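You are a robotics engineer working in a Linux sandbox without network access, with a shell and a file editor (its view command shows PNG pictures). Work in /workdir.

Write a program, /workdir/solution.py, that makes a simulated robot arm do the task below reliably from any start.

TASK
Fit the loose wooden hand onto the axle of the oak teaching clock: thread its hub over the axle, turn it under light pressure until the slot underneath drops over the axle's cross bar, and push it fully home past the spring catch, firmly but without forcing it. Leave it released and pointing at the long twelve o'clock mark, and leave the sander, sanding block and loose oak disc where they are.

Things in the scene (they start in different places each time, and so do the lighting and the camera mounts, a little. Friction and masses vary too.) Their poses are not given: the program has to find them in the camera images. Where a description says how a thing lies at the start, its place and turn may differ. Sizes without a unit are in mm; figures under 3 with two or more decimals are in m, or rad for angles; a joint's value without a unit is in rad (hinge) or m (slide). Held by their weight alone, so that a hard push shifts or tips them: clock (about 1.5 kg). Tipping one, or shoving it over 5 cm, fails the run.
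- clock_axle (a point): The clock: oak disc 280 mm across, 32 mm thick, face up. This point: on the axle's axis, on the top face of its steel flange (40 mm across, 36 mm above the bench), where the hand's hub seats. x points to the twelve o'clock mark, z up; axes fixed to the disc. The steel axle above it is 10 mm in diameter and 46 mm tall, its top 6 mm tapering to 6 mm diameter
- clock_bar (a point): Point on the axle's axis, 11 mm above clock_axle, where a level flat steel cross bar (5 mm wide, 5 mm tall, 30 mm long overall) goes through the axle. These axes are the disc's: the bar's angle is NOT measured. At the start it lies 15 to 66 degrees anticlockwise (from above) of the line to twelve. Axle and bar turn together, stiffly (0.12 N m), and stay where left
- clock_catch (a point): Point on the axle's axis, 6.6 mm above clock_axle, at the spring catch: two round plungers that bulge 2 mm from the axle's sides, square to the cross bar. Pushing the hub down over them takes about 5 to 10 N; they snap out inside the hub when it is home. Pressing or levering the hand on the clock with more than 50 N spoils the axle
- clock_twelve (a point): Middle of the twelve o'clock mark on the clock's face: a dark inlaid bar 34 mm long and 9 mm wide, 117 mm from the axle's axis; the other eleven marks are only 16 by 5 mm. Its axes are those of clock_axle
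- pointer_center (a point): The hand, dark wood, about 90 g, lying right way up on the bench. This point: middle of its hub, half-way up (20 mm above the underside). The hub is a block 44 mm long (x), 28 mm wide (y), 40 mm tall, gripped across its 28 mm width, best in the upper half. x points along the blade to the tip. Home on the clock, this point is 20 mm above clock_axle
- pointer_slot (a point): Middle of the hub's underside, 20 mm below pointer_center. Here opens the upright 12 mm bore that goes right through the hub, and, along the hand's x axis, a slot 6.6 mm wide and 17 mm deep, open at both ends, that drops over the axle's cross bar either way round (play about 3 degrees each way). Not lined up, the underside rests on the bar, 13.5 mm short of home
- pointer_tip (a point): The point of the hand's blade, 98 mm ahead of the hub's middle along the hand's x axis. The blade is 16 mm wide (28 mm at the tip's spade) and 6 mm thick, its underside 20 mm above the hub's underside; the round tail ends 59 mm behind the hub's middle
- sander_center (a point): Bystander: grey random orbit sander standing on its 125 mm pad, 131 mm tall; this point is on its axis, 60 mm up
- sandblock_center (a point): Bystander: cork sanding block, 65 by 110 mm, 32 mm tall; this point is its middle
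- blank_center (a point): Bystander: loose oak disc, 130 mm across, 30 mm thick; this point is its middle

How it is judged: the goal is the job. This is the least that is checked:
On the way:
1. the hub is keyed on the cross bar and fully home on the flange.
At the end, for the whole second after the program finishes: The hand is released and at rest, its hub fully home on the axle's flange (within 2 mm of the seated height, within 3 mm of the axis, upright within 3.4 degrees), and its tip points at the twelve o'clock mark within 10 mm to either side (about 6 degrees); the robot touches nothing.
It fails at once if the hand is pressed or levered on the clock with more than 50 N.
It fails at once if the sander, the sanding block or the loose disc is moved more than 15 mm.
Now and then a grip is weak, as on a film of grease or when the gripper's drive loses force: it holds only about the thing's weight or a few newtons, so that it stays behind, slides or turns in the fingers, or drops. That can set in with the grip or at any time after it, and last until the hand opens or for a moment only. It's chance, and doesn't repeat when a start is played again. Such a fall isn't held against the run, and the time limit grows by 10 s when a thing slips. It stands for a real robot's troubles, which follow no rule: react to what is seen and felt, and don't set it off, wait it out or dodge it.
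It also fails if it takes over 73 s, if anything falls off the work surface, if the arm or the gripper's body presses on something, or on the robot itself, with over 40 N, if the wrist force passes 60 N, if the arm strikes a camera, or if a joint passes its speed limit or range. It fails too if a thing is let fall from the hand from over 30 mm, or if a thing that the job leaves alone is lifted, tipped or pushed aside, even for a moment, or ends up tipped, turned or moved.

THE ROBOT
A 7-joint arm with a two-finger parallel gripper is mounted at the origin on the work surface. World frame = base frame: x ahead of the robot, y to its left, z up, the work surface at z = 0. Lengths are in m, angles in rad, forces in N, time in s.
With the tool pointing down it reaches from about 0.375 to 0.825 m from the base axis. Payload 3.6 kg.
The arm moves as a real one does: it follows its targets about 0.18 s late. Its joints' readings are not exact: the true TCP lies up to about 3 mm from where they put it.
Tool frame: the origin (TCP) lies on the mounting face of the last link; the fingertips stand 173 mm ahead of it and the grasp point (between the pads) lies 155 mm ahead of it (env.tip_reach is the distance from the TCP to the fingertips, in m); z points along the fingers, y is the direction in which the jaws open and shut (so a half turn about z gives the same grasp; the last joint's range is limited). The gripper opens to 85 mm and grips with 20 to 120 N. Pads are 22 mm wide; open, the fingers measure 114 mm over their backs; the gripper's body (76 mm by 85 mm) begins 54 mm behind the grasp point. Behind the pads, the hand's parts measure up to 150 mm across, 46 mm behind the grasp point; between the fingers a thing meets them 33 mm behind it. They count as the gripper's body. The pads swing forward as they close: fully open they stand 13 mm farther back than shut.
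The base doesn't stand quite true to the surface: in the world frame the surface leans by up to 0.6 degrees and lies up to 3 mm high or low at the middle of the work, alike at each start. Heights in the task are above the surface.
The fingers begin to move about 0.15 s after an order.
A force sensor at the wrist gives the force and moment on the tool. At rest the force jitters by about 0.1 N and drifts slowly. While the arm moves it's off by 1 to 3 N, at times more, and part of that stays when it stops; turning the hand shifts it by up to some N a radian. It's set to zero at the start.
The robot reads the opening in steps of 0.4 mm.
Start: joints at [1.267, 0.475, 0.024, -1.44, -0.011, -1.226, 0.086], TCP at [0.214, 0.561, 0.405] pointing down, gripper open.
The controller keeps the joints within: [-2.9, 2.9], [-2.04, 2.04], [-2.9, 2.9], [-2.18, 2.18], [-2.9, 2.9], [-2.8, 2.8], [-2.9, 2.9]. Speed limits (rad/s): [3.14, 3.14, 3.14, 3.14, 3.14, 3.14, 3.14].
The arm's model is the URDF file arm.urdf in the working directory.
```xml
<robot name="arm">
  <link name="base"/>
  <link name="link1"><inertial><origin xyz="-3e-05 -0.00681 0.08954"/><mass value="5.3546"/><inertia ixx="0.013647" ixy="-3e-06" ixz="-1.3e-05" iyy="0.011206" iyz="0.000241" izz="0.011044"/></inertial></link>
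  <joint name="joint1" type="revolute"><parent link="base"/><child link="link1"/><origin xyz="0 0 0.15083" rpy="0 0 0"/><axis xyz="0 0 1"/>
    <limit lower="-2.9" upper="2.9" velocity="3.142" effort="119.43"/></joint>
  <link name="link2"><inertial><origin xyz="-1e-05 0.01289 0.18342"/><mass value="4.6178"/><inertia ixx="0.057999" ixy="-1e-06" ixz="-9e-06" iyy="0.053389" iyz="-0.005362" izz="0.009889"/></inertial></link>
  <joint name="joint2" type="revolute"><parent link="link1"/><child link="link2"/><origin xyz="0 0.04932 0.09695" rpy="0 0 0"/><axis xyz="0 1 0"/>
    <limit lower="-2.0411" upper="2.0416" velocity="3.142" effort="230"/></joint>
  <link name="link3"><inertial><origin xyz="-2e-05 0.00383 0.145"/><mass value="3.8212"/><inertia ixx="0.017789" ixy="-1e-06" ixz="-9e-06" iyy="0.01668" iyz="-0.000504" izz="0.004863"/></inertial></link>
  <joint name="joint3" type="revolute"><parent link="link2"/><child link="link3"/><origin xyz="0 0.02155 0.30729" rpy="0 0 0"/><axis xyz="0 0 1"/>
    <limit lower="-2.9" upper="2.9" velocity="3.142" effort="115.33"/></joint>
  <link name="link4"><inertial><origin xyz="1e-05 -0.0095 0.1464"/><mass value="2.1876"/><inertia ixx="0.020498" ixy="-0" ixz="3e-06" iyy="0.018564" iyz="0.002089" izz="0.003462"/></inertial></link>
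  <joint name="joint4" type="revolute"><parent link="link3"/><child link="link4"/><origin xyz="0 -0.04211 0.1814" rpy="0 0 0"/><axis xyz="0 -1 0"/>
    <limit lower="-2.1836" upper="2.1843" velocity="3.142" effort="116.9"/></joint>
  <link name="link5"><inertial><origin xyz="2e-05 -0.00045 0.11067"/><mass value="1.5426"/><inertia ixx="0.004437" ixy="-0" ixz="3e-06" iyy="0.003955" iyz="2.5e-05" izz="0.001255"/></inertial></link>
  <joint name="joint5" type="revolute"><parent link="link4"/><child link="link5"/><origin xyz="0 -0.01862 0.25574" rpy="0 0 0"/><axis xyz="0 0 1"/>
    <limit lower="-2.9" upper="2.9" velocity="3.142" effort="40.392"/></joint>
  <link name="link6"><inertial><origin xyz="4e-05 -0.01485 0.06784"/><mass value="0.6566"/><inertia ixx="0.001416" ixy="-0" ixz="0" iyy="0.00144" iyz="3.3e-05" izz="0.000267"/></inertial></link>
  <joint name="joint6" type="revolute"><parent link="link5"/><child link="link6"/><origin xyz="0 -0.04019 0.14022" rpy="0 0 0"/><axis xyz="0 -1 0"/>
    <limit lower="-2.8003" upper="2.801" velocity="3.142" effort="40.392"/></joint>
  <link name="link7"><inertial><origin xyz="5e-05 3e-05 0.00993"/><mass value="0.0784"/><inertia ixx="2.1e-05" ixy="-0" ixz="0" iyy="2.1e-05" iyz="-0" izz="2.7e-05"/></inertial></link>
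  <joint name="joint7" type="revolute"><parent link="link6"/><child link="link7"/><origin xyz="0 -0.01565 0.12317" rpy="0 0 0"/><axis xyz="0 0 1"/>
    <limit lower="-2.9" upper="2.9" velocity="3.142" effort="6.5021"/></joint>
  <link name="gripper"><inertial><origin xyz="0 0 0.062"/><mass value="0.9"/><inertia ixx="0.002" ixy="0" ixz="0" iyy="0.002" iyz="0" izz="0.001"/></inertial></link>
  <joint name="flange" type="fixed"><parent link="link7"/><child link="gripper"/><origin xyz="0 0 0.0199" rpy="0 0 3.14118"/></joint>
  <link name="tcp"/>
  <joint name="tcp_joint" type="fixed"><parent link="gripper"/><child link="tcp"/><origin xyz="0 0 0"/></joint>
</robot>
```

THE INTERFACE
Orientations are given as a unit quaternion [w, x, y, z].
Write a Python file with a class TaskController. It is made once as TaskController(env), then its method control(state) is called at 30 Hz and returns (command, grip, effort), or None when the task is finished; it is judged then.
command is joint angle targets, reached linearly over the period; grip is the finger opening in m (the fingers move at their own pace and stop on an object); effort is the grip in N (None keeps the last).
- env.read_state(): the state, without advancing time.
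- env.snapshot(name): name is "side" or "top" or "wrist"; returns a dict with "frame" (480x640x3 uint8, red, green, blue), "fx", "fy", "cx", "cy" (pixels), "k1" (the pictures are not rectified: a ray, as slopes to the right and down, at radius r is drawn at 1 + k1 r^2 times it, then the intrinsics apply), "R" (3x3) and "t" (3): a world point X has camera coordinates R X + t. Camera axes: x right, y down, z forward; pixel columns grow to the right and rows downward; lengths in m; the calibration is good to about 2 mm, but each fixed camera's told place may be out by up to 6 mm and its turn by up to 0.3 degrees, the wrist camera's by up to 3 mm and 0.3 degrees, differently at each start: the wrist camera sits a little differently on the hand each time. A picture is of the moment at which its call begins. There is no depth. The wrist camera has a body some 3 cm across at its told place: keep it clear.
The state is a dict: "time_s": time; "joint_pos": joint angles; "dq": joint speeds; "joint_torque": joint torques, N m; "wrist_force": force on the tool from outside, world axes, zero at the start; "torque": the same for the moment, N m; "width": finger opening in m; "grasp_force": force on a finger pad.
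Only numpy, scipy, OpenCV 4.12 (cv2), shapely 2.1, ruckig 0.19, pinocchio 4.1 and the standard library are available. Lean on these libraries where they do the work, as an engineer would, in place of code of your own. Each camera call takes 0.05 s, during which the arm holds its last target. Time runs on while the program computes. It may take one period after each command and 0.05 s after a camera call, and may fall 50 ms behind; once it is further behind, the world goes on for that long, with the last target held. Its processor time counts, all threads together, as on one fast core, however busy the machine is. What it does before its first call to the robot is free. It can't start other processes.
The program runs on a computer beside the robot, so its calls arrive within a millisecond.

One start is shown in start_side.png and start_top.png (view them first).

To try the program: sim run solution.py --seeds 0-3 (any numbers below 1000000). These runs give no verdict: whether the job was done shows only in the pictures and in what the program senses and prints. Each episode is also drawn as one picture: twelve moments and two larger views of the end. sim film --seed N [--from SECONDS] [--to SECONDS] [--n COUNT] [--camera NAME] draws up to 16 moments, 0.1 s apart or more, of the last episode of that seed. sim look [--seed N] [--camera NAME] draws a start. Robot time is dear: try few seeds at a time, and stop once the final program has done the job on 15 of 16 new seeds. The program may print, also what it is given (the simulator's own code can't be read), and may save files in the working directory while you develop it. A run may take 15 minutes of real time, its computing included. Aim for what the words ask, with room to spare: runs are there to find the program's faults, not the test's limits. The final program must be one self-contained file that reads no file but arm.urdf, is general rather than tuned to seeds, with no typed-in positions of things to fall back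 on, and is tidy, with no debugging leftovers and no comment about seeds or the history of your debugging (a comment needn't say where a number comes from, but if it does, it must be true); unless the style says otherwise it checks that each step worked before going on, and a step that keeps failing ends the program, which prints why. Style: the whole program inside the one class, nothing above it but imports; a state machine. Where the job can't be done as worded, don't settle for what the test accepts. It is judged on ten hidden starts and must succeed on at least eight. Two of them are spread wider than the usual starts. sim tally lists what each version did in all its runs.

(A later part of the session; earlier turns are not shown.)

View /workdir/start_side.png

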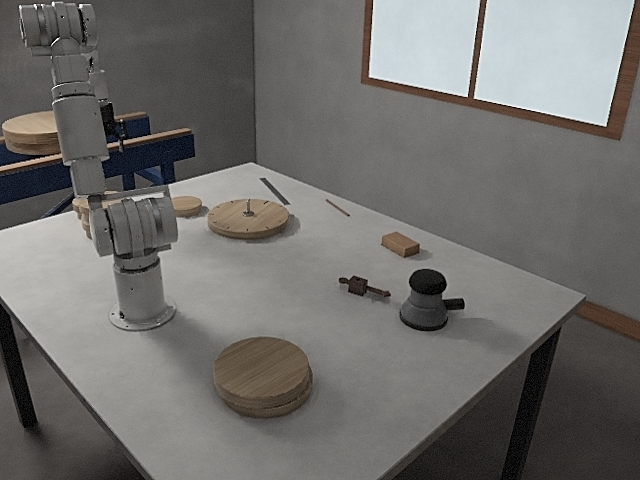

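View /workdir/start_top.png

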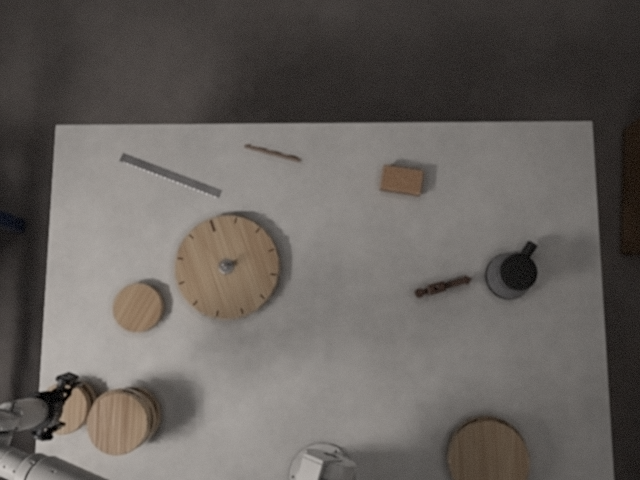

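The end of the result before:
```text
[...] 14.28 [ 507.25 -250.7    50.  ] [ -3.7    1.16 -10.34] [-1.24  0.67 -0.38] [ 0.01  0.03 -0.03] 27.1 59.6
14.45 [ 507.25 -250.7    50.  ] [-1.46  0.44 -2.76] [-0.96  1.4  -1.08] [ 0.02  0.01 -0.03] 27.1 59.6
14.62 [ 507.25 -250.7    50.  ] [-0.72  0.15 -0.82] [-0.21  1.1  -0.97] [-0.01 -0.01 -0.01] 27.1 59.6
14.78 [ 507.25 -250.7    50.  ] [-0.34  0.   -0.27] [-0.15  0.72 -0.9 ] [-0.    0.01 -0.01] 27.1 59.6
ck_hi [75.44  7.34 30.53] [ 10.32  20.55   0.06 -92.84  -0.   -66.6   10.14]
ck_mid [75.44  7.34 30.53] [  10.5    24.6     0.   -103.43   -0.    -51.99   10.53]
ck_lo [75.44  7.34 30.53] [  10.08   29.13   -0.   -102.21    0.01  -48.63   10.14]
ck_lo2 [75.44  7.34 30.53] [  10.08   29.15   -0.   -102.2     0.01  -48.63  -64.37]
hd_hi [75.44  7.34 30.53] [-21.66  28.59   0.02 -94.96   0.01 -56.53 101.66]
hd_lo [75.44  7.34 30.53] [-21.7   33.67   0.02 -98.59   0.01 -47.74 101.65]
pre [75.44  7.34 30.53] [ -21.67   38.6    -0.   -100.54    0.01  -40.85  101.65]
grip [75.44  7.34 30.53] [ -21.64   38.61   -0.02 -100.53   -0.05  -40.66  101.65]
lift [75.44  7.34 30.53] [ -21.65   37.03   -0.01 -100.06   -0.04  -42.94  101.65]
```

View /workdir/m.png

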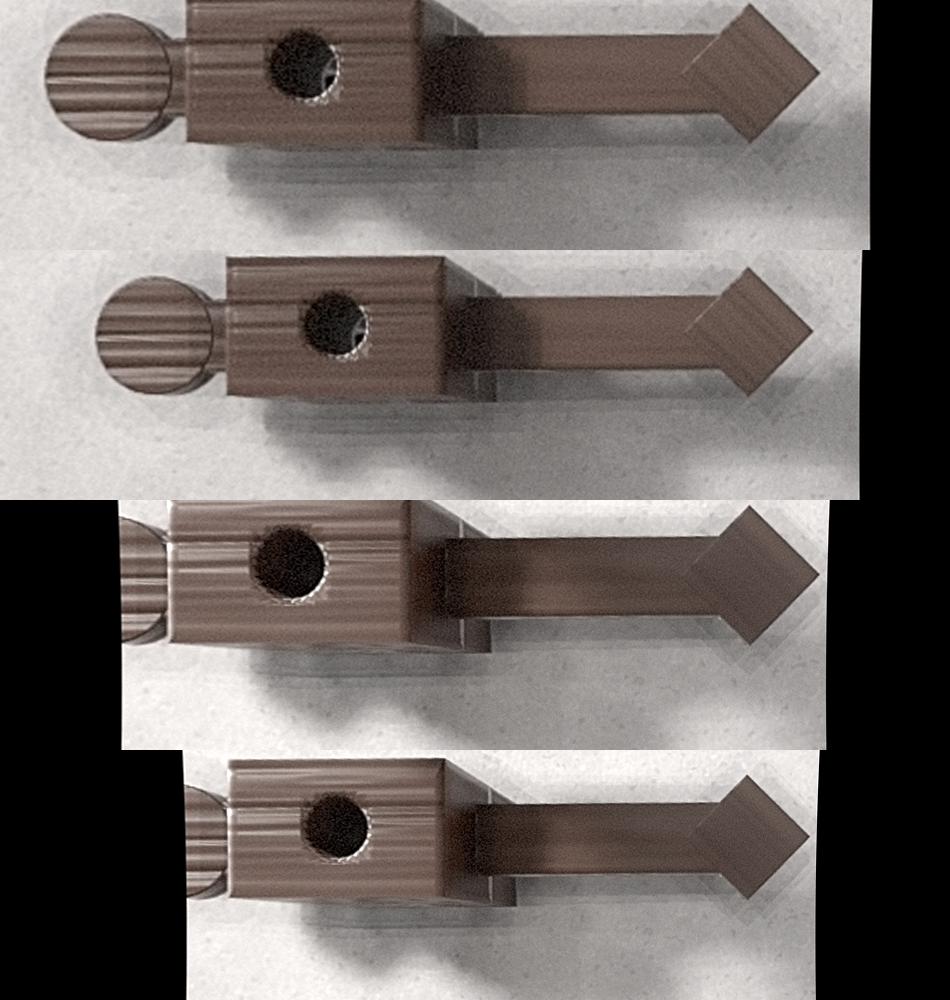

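```bash
cd /workdir; cat > solution.py <<'E'
import cv2
import numpy as np
import pinocchio as pin
import shapely
from ruckig import InputParameter, Ruckig, Synchronization, Trajectory
from scipy.optimize import least_squares


class TaskController:
    """Fits the wooden hand onto the clock's axle and turns it to twelve.

    A state machine: each state is a generator that yields once per control period and returns the
    next state. The cameras find the parts; the wrist force guides everything done on the axle.

    Frames: the clock's origin is on its axis on top of the flange, x towards twelve. The hand's
    origin is the middle of the hub's underside, x towards the tip. The tool's origin is the grasp
    point, z up, x towards the wrist camera. A tool target is [x, y, z, yaw].
    """

    DT = 1 / 30

    # Geometry (m).
    GRASP_REACH = 0.155
    CLOCK_RADIUS = 0.140
    FACE_HEIGHT = 0.032
    FLANGE_HEIGHT = 0.036
    AXLE_LENGTH = 0.046
    BAR_TOP = 0.0135
    HUB_WIDTH = 0.028
    HUB_HEIGHT = 0.040
    BLADE_TOP = 0.026

    # Gripping (m, N).
    GRIP_HEIGHT = 0.030
    OPENING = 0.062
    EFFORT = 70.0

    # Forces on the axle (N).
    LIGHT_FORCE = 5.0
    HOME_FORCE = 20.0
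    TURN_FORCE = 3.0

    # The search for the cross bar runs clockwise between these angles from twelve (rad).
    SWEEP_START = np.radians(75)
    SWEEP_END = np.radians(-20)

    MAX_VISITS = 5

    class Failure(Exception):
        """The job can't go on."""

    def __init__(self, env):
        cv2.setNumThreads(1)
        self.env = env
        self.model = pin.buildModelFromUrdf("arm.urdf")
        self.data = self.model.createData()
        self.tcp = self.model.getFrameId("tcp")
        self.tool_in_tcp = pin.SE3(np.diag([1.0, -1.0, -1.0]), np.array([0, 0, self.GRASP_REACH]))
        self._build_shapes()

        self.state = env.read_state()
        self.q = np.array(self.state["joint_pos"])
        tool = self._tool()
        self.target = np.append(tool.translation, self._yaw(tool))
        self.parking = self.target.copy()
        self.grip = 0.085
        self.force_zero = np.zeros(3)
        self.force = np.zeros(3)

        self.camera_shift = np.zeros(3)  # error of the wrist camera's told place, tool frame
        self.clock = None  # pose in the world
        self.hand = None  # pose in the world
        self.held = None  # the hand's pose in the tool frame
        self.rest_place = None  # where the hand lay on the bench
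        self.machine = self._run()

    def control(self, state):
        self.state = state
        self.force += 0.5 * (np.asarray(state["wrist_force"]) - self.force_zero - self.force)
        try:
            next(self.machine)
        except StopIteration:
            return None
        self.q += np.clip(self._solve_joints() - self.q, -2.6 * self.DT, 2.6 * self.DT)
        return self.q.copy(), self.grip, self.EFFORT

    #STATES

    # ------------------------------------------------------------------ kinematics

    @staticmethod
    def _wrap(angle):
        return (angle + np.pi) % (2 * np.pi) - np.pi

    @staticmethod
    def _yaw(pose):
        return np.arctan2(pose.rotation[1, 0], pose.rotation[0, 0])

    @staticmethod
    def _tilt(pose):
        return np.arccos(min(pose.rotation[2, 2], 1.0))

    @staticmethod
    def _upright(position, yaw):
        return pin.SE3(pin.rpy.rpyToMatrix(0.0, 0.0, float(yaw)), np.array(position, float))

    def _tool(self):
        """The tool's pose according to the joints' readings."""
        pin.framesForwardKinematics(self.model, self.data, np.asarray(self.state["joint_pos"]))
        return self.data.oMf[self.tcp] * self.tool_in_tcp

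    def _solve_joints(self):
        """Joint angles for the tool target. The elbow swings out where the last joint's range ends."""
        goal = self._upright(self.target[:3], self.target[3]) * self.tool_in_tcp.inverse()
        twist = np.arctan2(self.target[1], self.target[0]) + 0.08 - self.target[3]
        elbow = -1.8 * (twist - np.clip(twist, -2.6, 2.6))
        q = self.q.copy()
        for _ in range(3):
            jacobian = pin.computeFrameJacobian(self.model, self.data, q, self.tcp, pin.LOCAL_WORLD_ALIGNED)
            now = pin.updateFramePlacement(self.model, self.data, self.tcp)
            error = np.r_[goal.translation - now.translation, pin.log3(goal.rotation @ now.rotation.T), elbow - q[2]]
            system = np.vstack([jacobian, np.eye(7)[2]])
            q += np.linalg.solve(system.T @ system + 1e-5 * np.eye(7), system.T @ error)
        return np.clip(q, self.model.lowerPositionLimit + 0.03, self.model.upperPositionLimit - 0.03)

    # ------------------------------------------------------------------ vision

    def _build_shapes(self):
        """Outlines of the hand's convex parts, and sample points on its edges and the hour marks'."""

        def box(x0, x1, half_width):
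            return np.array([[x0, -half_width], [x1, -half_width], [x1, half_width], [x0, half_width]])

        def circle(x, radius):
            angles = np.linspace(0, 2 * np.pi, 24, endpoint=False)
            return np.c_[x + radius * np.cos(angles), radius * np.sin(angles)]

        def at_height(outline, z):
            return np.c_[outline, np.full(len(outline), z)]

        def edges(loop):
            """Rows of point and direction along a closed polygon."""
            rows = []
            for a, b in zip(loop, np.roll(loop, -1, axis=0)):
                length = np.linalg.norm(b - a)
                count = max(1, int(length / 0.0018))
                rows += [np.r_[a + (b - a) * (i + 1) / (count + 1), (b - a) / length] for i in range(count)]
            return np.array(rows)

        spade = np.array([[0.0699, 0], [0.084, -0.0141], [0.0981, 0], [0.084, 0.0141]])
        parts = [
            (box(-0.022, 0.022, self.HUB_WIDTH / 2), 0.0, self.HUB_HEIGHT),
            (box(-0.046, 0.084, 0.008), 0.020, self.BLADE_TOP),
            (spade, 0.020, self.BLADE_TOP),
            (circle(-0.046, 0.013), 0.020, self.BLADE_TOP),
        ]
        self.hand_outlines = [outline for outline, _, _ in parts]
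        self.hand_parts = [np.vstack([at_height(o, low), at_height(o, high)]) for o, low, high in parts]
        self.hand_edges = np.vstack([edges(at_height(o, z)) for o, low, high in parts for z in (low, high)])
        self.bore_edges = edges(at_height(circle(0.0, 0.0062), self.HUB_HEIGHT))

        marks = []
        for hour in range(12):
            outline = box(0.100, 0.134, 0.0045) if hour == 0 else box(0.118, 0.134, 0.0025)
            turn = pin.rpy.rpyToMatrix(0.0, 0.0, hour * np.pi / 6)
            marks.append(edges(at_height(outline, self.FACE_HEIGHT - self.FLANGE_HEIGHT) @ turn.T))
        self.mark_edges = np.vstack(marks)

    def _snapshot(self, name):
        view = dict(self.env.snapshot(name))
        view["from_world"] = pin.SE3(np.array(view["R"], float), np.array(view["t"], float))
        if name == "wrist":
            view["tool"] = self._tool()
            view["from_world"] *= self._upright(view["tool"].rotation @ self.camera_shift, 0.0)
        red, green, blue = cv2.split(view["frame"].astype(np.float32))
        view["features"] = cv2.GaussianBlur(cv2.merge([green, red - blue]), (0, 0), 1.0)
        return view

    @staticmethod
    def _rays(view, pose, points):
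        """Slopes of the camera's rays to points given in the frame `pose`."""
        to_camera = view["from_world"] * pose
        seen = points @ to_camera.rotation.T + to_camera.translation
        return seen[..., :2] / np.maximum(seen[..., 2:], 0.01)

    def _pixels(self, view, pose, points):
        rays = self._rays(view, pose, points)
        spread = np.minimum((rays ** 2).sum(-1, keepdims=True), 1.5)
        return rays * (1 + view["k1"] * spread) * [view["fx"], view["fy"]] + [view["cx"], view["cy"]]

    def _plan_view(self, view, centre, half_size, height, cell):
        """The picture redrawn on a level plane: world points, brightness, redness, and what is seen.

        Brightness and redness are relative to the bench, which is the picture's commonest grey.
        """
        xs, ys = (c + np.arange(-h, h, cell) for c, h in zip(centre, half_size))
        points = np.stack(np.broadcast_arrays(xs[:, None], ys[None, :], height), axis=-1)
        pixels = self._pixels(view, pin.SE3.Identity(), points).astype(np.float32)
        seen = ((pixels > 0) & (pixels < [639, 479])).all(-1)
        sample = view["frame"][::6, ::6].reshape(-1, 3).astype(np.float32)
        grey = sample[np.ptp(sample, axis=1) < 0.18 * sample.max(1)]
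        bench = np.median(grey[grey.sum(1) >= np.median(grey.sum(1))], axis=0)
        colour = cv2.remap(cv2.GaussianBlur(view["frame"], (3, 3), 0), pixels, None, cv2.INTER_LINEAR) / bench
        redness = (colour[..., 0] - colour[..., 2]) / (colour.sum(-1) + 0.05)
        return points, colour.mean(-1), redness, seen

    def _detect_clock(self, view, centre, half_size, cell):
        """Rough pose of the clock: the oak disc of its size, and the one mark that reaches inwards."""
        points, brightness, redness, seen = self._plan_view(view, centre, half_size, self.FACE_HEIGHT, cell)
        oak = (np.where(redness > 0.08, 1, -1) * seen).astype(np.float32)
        span = np.arange(-int(0.16 / cell), int(0.16 / cell) + 1) * cell
        radius = np.hypot(span[:, None], span[None, :])
        disc = (radius < self.CLOCK_RADIUS).astype(np.float32)
        kernel = disc - ((radius >= self.CLOCK_RADIUS) & (radius < 0.16))
        _, score, _, (col, row) = cv2.minMaxLoc(cv2.filter2D(oak, -1, kernel, borderType=cv2.BORDER_CONSTANT))
        if score < 0.7 * disc.sum():
            return None
        angles = np.radians(np.arange(360))[:, None]
        radii = np.linspace(0.103, 0.114, 6) / cell
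        ring = np.stack([col + radii * np.sin(angles), row + radii * np.cos(angles)], axis=-1)
        shade = np.where(seen, brightness * redness, np.nan).astype(np.float32)
        profile = cv2.remap(shade, ring.astype(np.float32), None, cv2.INTER_LINEAR).mean(1)
        dip = np.minimum(np.roll(profile, 5), np.roll(profile, -5)) - profile
        dip = np.nan_to_num(dip + np.roll(dip, 1) + np.roll(dip, -1))
        return self._upright([*points[row, col, :2], self.FLANGE_HEIGHT], angles[dip.argmax(), 0])

    def _detect_hand(self, view, centre, half_size, base):
        """Rough pose of the hand standing at the height `base`: its shape in dark reddish wood."""
        cell = 0.0025
        points, brightness, redness, seen = self._plan_view(view, centre, half_size, base + self.BLADE_TOP, cell)
        wood = np.clip((0.68 - brightness) / 0.15, 0, 1) * np.clip((redness - 0.02) / 0.03, 0, 1) * seen
        best_score, best = 0.4, None
        for yaw in np.radians(np.arange(0, 360, 5)):
            turn = pin.rpy.rpyToMatrix(0.0, 0.0, yaw)[:2, :2]
            shape = np.zeros((91, 91), np.float32)
            for outline in self.hand_outlines:
                corners = (outline @ turn.T / cell + 45)[:, ::-1]
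                cv2.fillConvexPoly(shape, np.round(corners * 16).astype(np.int32), 1.0, shift=4)
            surround = cv2.dilate(shape, cv2.getStructuringElement(cv2.MORPH_ELLIPSE, (9, 9))) - shape
            kernel = shape / shape.sum() - surround / surround.sum()
            match = cv2.filter2D(wood.astype(np.float32), -1, kernel, borderType=cv2.BORDER_CONSTANT)
            _, score, _, (col, row) = cv2.minMaxLoc(match)
            if score > best_score:
                best_score, best = score, self._upright([*points[row, col, :2], base], yaw)
        return best

    def _edge_normals(self, view, pose, edges):
        """Unit normals in the picture, pointing out of an anticlockwise outline seen from above."""
        along = self._rays(view, pose, edges[:, :3] + 1e-4 * edges[:, 3:]) - self._rays(view, pose, edges[:, :3])
        return along[:, ::-1] * [-1, 1] / np.linalg.norm(along, axis=1, keepdims=True)

    def _hand_silhouette(self, view, pose):
        hulls = [shapely.MultiPoint(self._rays(view, pose, part)).convex_hull for part in self.hand_parts]
        return shapely.union_all(hulls)

    def _fit_edges(self, view, pose, visible_edges, reaches, tilt_weight):
        """Refines a pose until the model's dark-to-light edges lie on the picture's.

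        Returns the pose, the number of edge points that agree with it, and the number in view.
        """
        agreeing = total = 0
        for reach in reaches:
            points, normals = visible_edges(pose)
            pixels = self._pixels(view, pose, points)
            inside = ((pixels > 3) & (pixels < [636, 476])).all(1)
            points, normals, pixels = points[inside], normals[inside], pixels[inside]
            total = len(points)
            if total < 20:
                return pose, 0, total
            steps = np.arange(-reach - 1, reach + 1.1, 0.5)
            line = (pixels[:, None] + steps[:, None] * normals[:, None]).astype(np.float32)
            profile = cv2.remap(view["features"], line, None, cv2.INTER_CUBIC, borderMode=cv2.BORDER_REPLICATE)
            slope = np.gradient(profile, 0.5, axis=1)
            strength = np.maximum(slope[..., 0], 0) + 0.5 * np.abs(slope[..., 1])
            peak = 1 + (strength * (1 - 0.4 * np.abs(steps) / reach))[:, 1:-1].argmax(1)
            before, top, after = (strength[np.arange(total), peak + i] for i in (-1, 0, 1))
            offset = steps[peak] + 0.5 * np.clip((after - before) / (2 * (2 * top - before - after) + 1e-6), -1, 1)
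            clear = top > 3.0
            points, normals = points[clear], normals[clear]
            found = pixels[clear] + offset[clear, None] * normals

            def moved(x):
                return pose * pin.SE3(pin.exp3(x[3:] * 0.02), x[:3] * 0.001)

            def residuals(x):
                trial = moved(x)
                misses = ((self._pixels(view, trial, points) - found) * normals).sum(1)
                return np.r_[misses, tilt_weight * trial.rotation[:2, 2], 0.02 * x]

            fit = least_squares(residuals, np.zeros(6), loss="cauchy", f_scale=reach / 5, max_nfev=8, ftol=1e-3)
            pose = moved(fit.x)
            agreeing = int((np.abs(fit.fun[:len(points)]) < 1.2).sum())
        return pose, agreeing, total

    def _fit_hand(self, view, guess, gripped=False):
        """The hand's pose from its outline and bore, or None if it isn't near the guess."""

        def visible_edges(pose):
            edges = self.hand_edges
            if gripped:
                edges = edges[(edges[:, 0] > 0.0215) | (np.abs(edges[:, 0] + 0.022) < 0.0005)]
            normals = self._edge_normals(view, pose, edges)
            rays = self._rays(view, pose, edges[:, :3])
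            silhouette = self._hand_silhouette(view, pose)
            outer = ~shapely.contains_xy(silhouette, *(rays + normals * 0.3 / view["fx"]).T)
            points = np.vstack([edges[outer, :3], self.bore_edges[:, :3]])
            return points, np.vstack([normals[outer], self._edge_normals(view, pose, self.bore_edges)])

        pose, agreeing, total = self._fit_edges(view, guess, visible_edges, (16, 8, 4, 2.5), 20.0)
        self.info = (agreeing, total)
        return pose if agreeing > max(40, 0.55 * total) else None

    def _fit_clock(self, view, guess, hand=None):
        """The clock's pose from the hour marks that the hand doesn't hide, or None."""

        def visible_edges(pose):
            edges = self.mark_edges
            if hand is not None:
                hidden = self._hand_silhouette(view, hand).buffer(8 / view["fx"])
                edges = edges[~shapely.contains_xy(hidden, *self._rays(view, pose, edges[:, :3]).T)]
            return edges[:, :3], self._edge_normals(view, pose, edges)

        pose, agreeing, total = self._fit_edges(view, guess, visible_edges, (12, 5, 2.5), 100.0)
        self.info = (agreeing, total)
        return pose if agreeing > max(40, 0.5 * total) else None
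E
cat > dev/off.py <<'E'
import sys; sys.path.insert(0,'/workdir')
import cv2,numpy as np,pickle,glob,pinocchio as pin,time
from solution import TaskController as TC
np.set_printoptions(precision=2,suppress=True,linewidth=170)
class Env:
    def read_state(s): return {'joint_pos':np.array([1.267, 0.475, 0.024, -1.44, -0.011, -1.226, 0.086])}
    def snapshot(s,n): return s.c
if not hasattr(TC,'_run'): TC._run=lambda s:None
env=Env(); t=TC(env)
def view(c):
    env.c=c; t.state={'joint_pos':c['q']}; return t._snapshot('top' if c['fx']>600 else 'wrist')
def fmt(p): return None if p is None else f"{p.translation*1e3} {np.degrees(pin.rpy.matrixToRpy(p.rotation))}"
def draw(v,hand=None,clock=None):
    im=cv2.resize(cv2.convertScaleAbs(v['frame'][...,::-1],alpha=1.3),None,fx=1.5,fy=1.5)
    for p,E in ((hand,np.vstack([t.hand_edges,t.bore_edges])),(clock,t.mark_edges)):
        if p is None: continue
        P=E[:,:3]
        if p is clock:
            a=np.linspace(0,6.28,30); P=np.vstack([P,np.c_[.02*np.cos(a),.02*np.sin(a),0*a],np.c_[.003*np.cos(a),.003*np.sin(a),0*a+.046]])
        for u in (t._pixels(v,p,P)+.5)*1.5-.5:
            x,y=np.round(u).astype(int)
            if 0<=x<960 and 0<=y<720: im[y,x]=(0,255,0)
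    return im
E
cat > dev/a2.py <<'E'
from off import *
ims=[]
for f in sorted(glob.glob('dev/p1_*.pkl')):
    shots,log=pickle.load(open(f,'rb'))
    for c in shots:
        v=view(c); n=c['name']; t0=time.time()
        if n=='top':
            ck=t._detect_clock(v,(.55,0),(.45,.65),.0025); hd=t._detect_hand(v,(.55,0),(.35,.6),0); print(fmt(ck),fmt(hd))
        elif n.startswith('ck'):
            if n=='ck_hi': ck=t._detect_clock(v,ck.translation[:2],(.2,.2),.0015); print(fmt(ck))
            ck=t._fit_clock(v,ck); print(n,fmt(ck),t.info)
            if n=='ck_lo': ims.append(draw(v,clock=ck))
        else:
            if n=='hd_hi': hd=t._detect_hand(v,hd.translation[:2],(.15,.15),0); print(fmt(hd))
            if n=='lift': hd=v['tool']*held
            hd=t._fit_hand(v,hd,n in('grip','lift')); held=v['tool'].inverse()*hd; print(n,fmt(hd),t.info,fmt(held))
            if n in('hd_lo','lift'): ims.append(draw(v,hand=hd))
        print('   t',round(time.time()-t0,3))
cv2.imwrite('m.png',np.vstack([np.hstack([ims[i],ims[i+3]]) for i in range(3)]))
# elbow
for r in (.38,.5,.65,.8):
  for sg in (1,-1):
    t.q=np.array([0,.5,0,-1.6,0,-1,0.])
    for y in np.linspace(0,sg*np.pi,100):
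        t.target=np.array([r,0,.03,y]); t.q=t._solve_joints()
    print(r,sg,t.q)
E
python3 dev/a2.py
```

View /workdir/m.png

```text
[532.5  47.5  36. ] [ 0. -0. 23.] [ 515. -240.    0.] [   0.    0. -125.]
   t 0.664
[545.5  39.5  36. ] [ 0. -0. 24.]
ck_hi [543.16  40.17  34.53] [ 0.18  0.38 23.45] (235, 235)
   t 0.036
ck_mid [542.76  40.38  34.46] [ 0.17  0.37 23.48] (180, 180)
   t 0.01
ck_lo [542.67  40.19  34.38] [ 0.18  0.34 23.49] (177, 188)
   t 0.013
ck_lo2 [540.51  38.9   34.37] [ 0.14  0.5  23.47] (165, 193)
   t 0.014
[ 522.5 -257.5    0. ] [   0.    0. -125.]
hd_hi [ 522.11 -256.21   -1.64] [  -0.1    -0.75 -122.97] (202, 209) [  -3.32   16.09 -161.61] [-0.03 -0.75  0.31]
   t 0.145
hd_lo [ 521.88 -255.67   -2.03] [  -0.39   -0.21 -122.88] (182, 190) [ -3.89  14.79 -92.23] [-0.41 -0.23  0.43]
   t 0.02
pre [ 521.69 -255.3    -1.59] [  -0.26    0.45 -122.74] (129, 168) [ -4.04  14.48 -33.85] [-0.28  0.45  0.55]
   t 0.016
Traceback (most recent call last):
  File "/workdir/dev/a2.py", line 16, in <module>
    hd=t._fit_hand(v,hd,n in('grip','lift')); held=v['tool'].inverse()*hd; print(n,fmt(hd),t.info,fmt(held))
                                                   ~~~~~~~~~~~~~~~~~~~^~~
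TypeError: unsupported operand type(s) for *: 'SE3' and 'NoneType'
```

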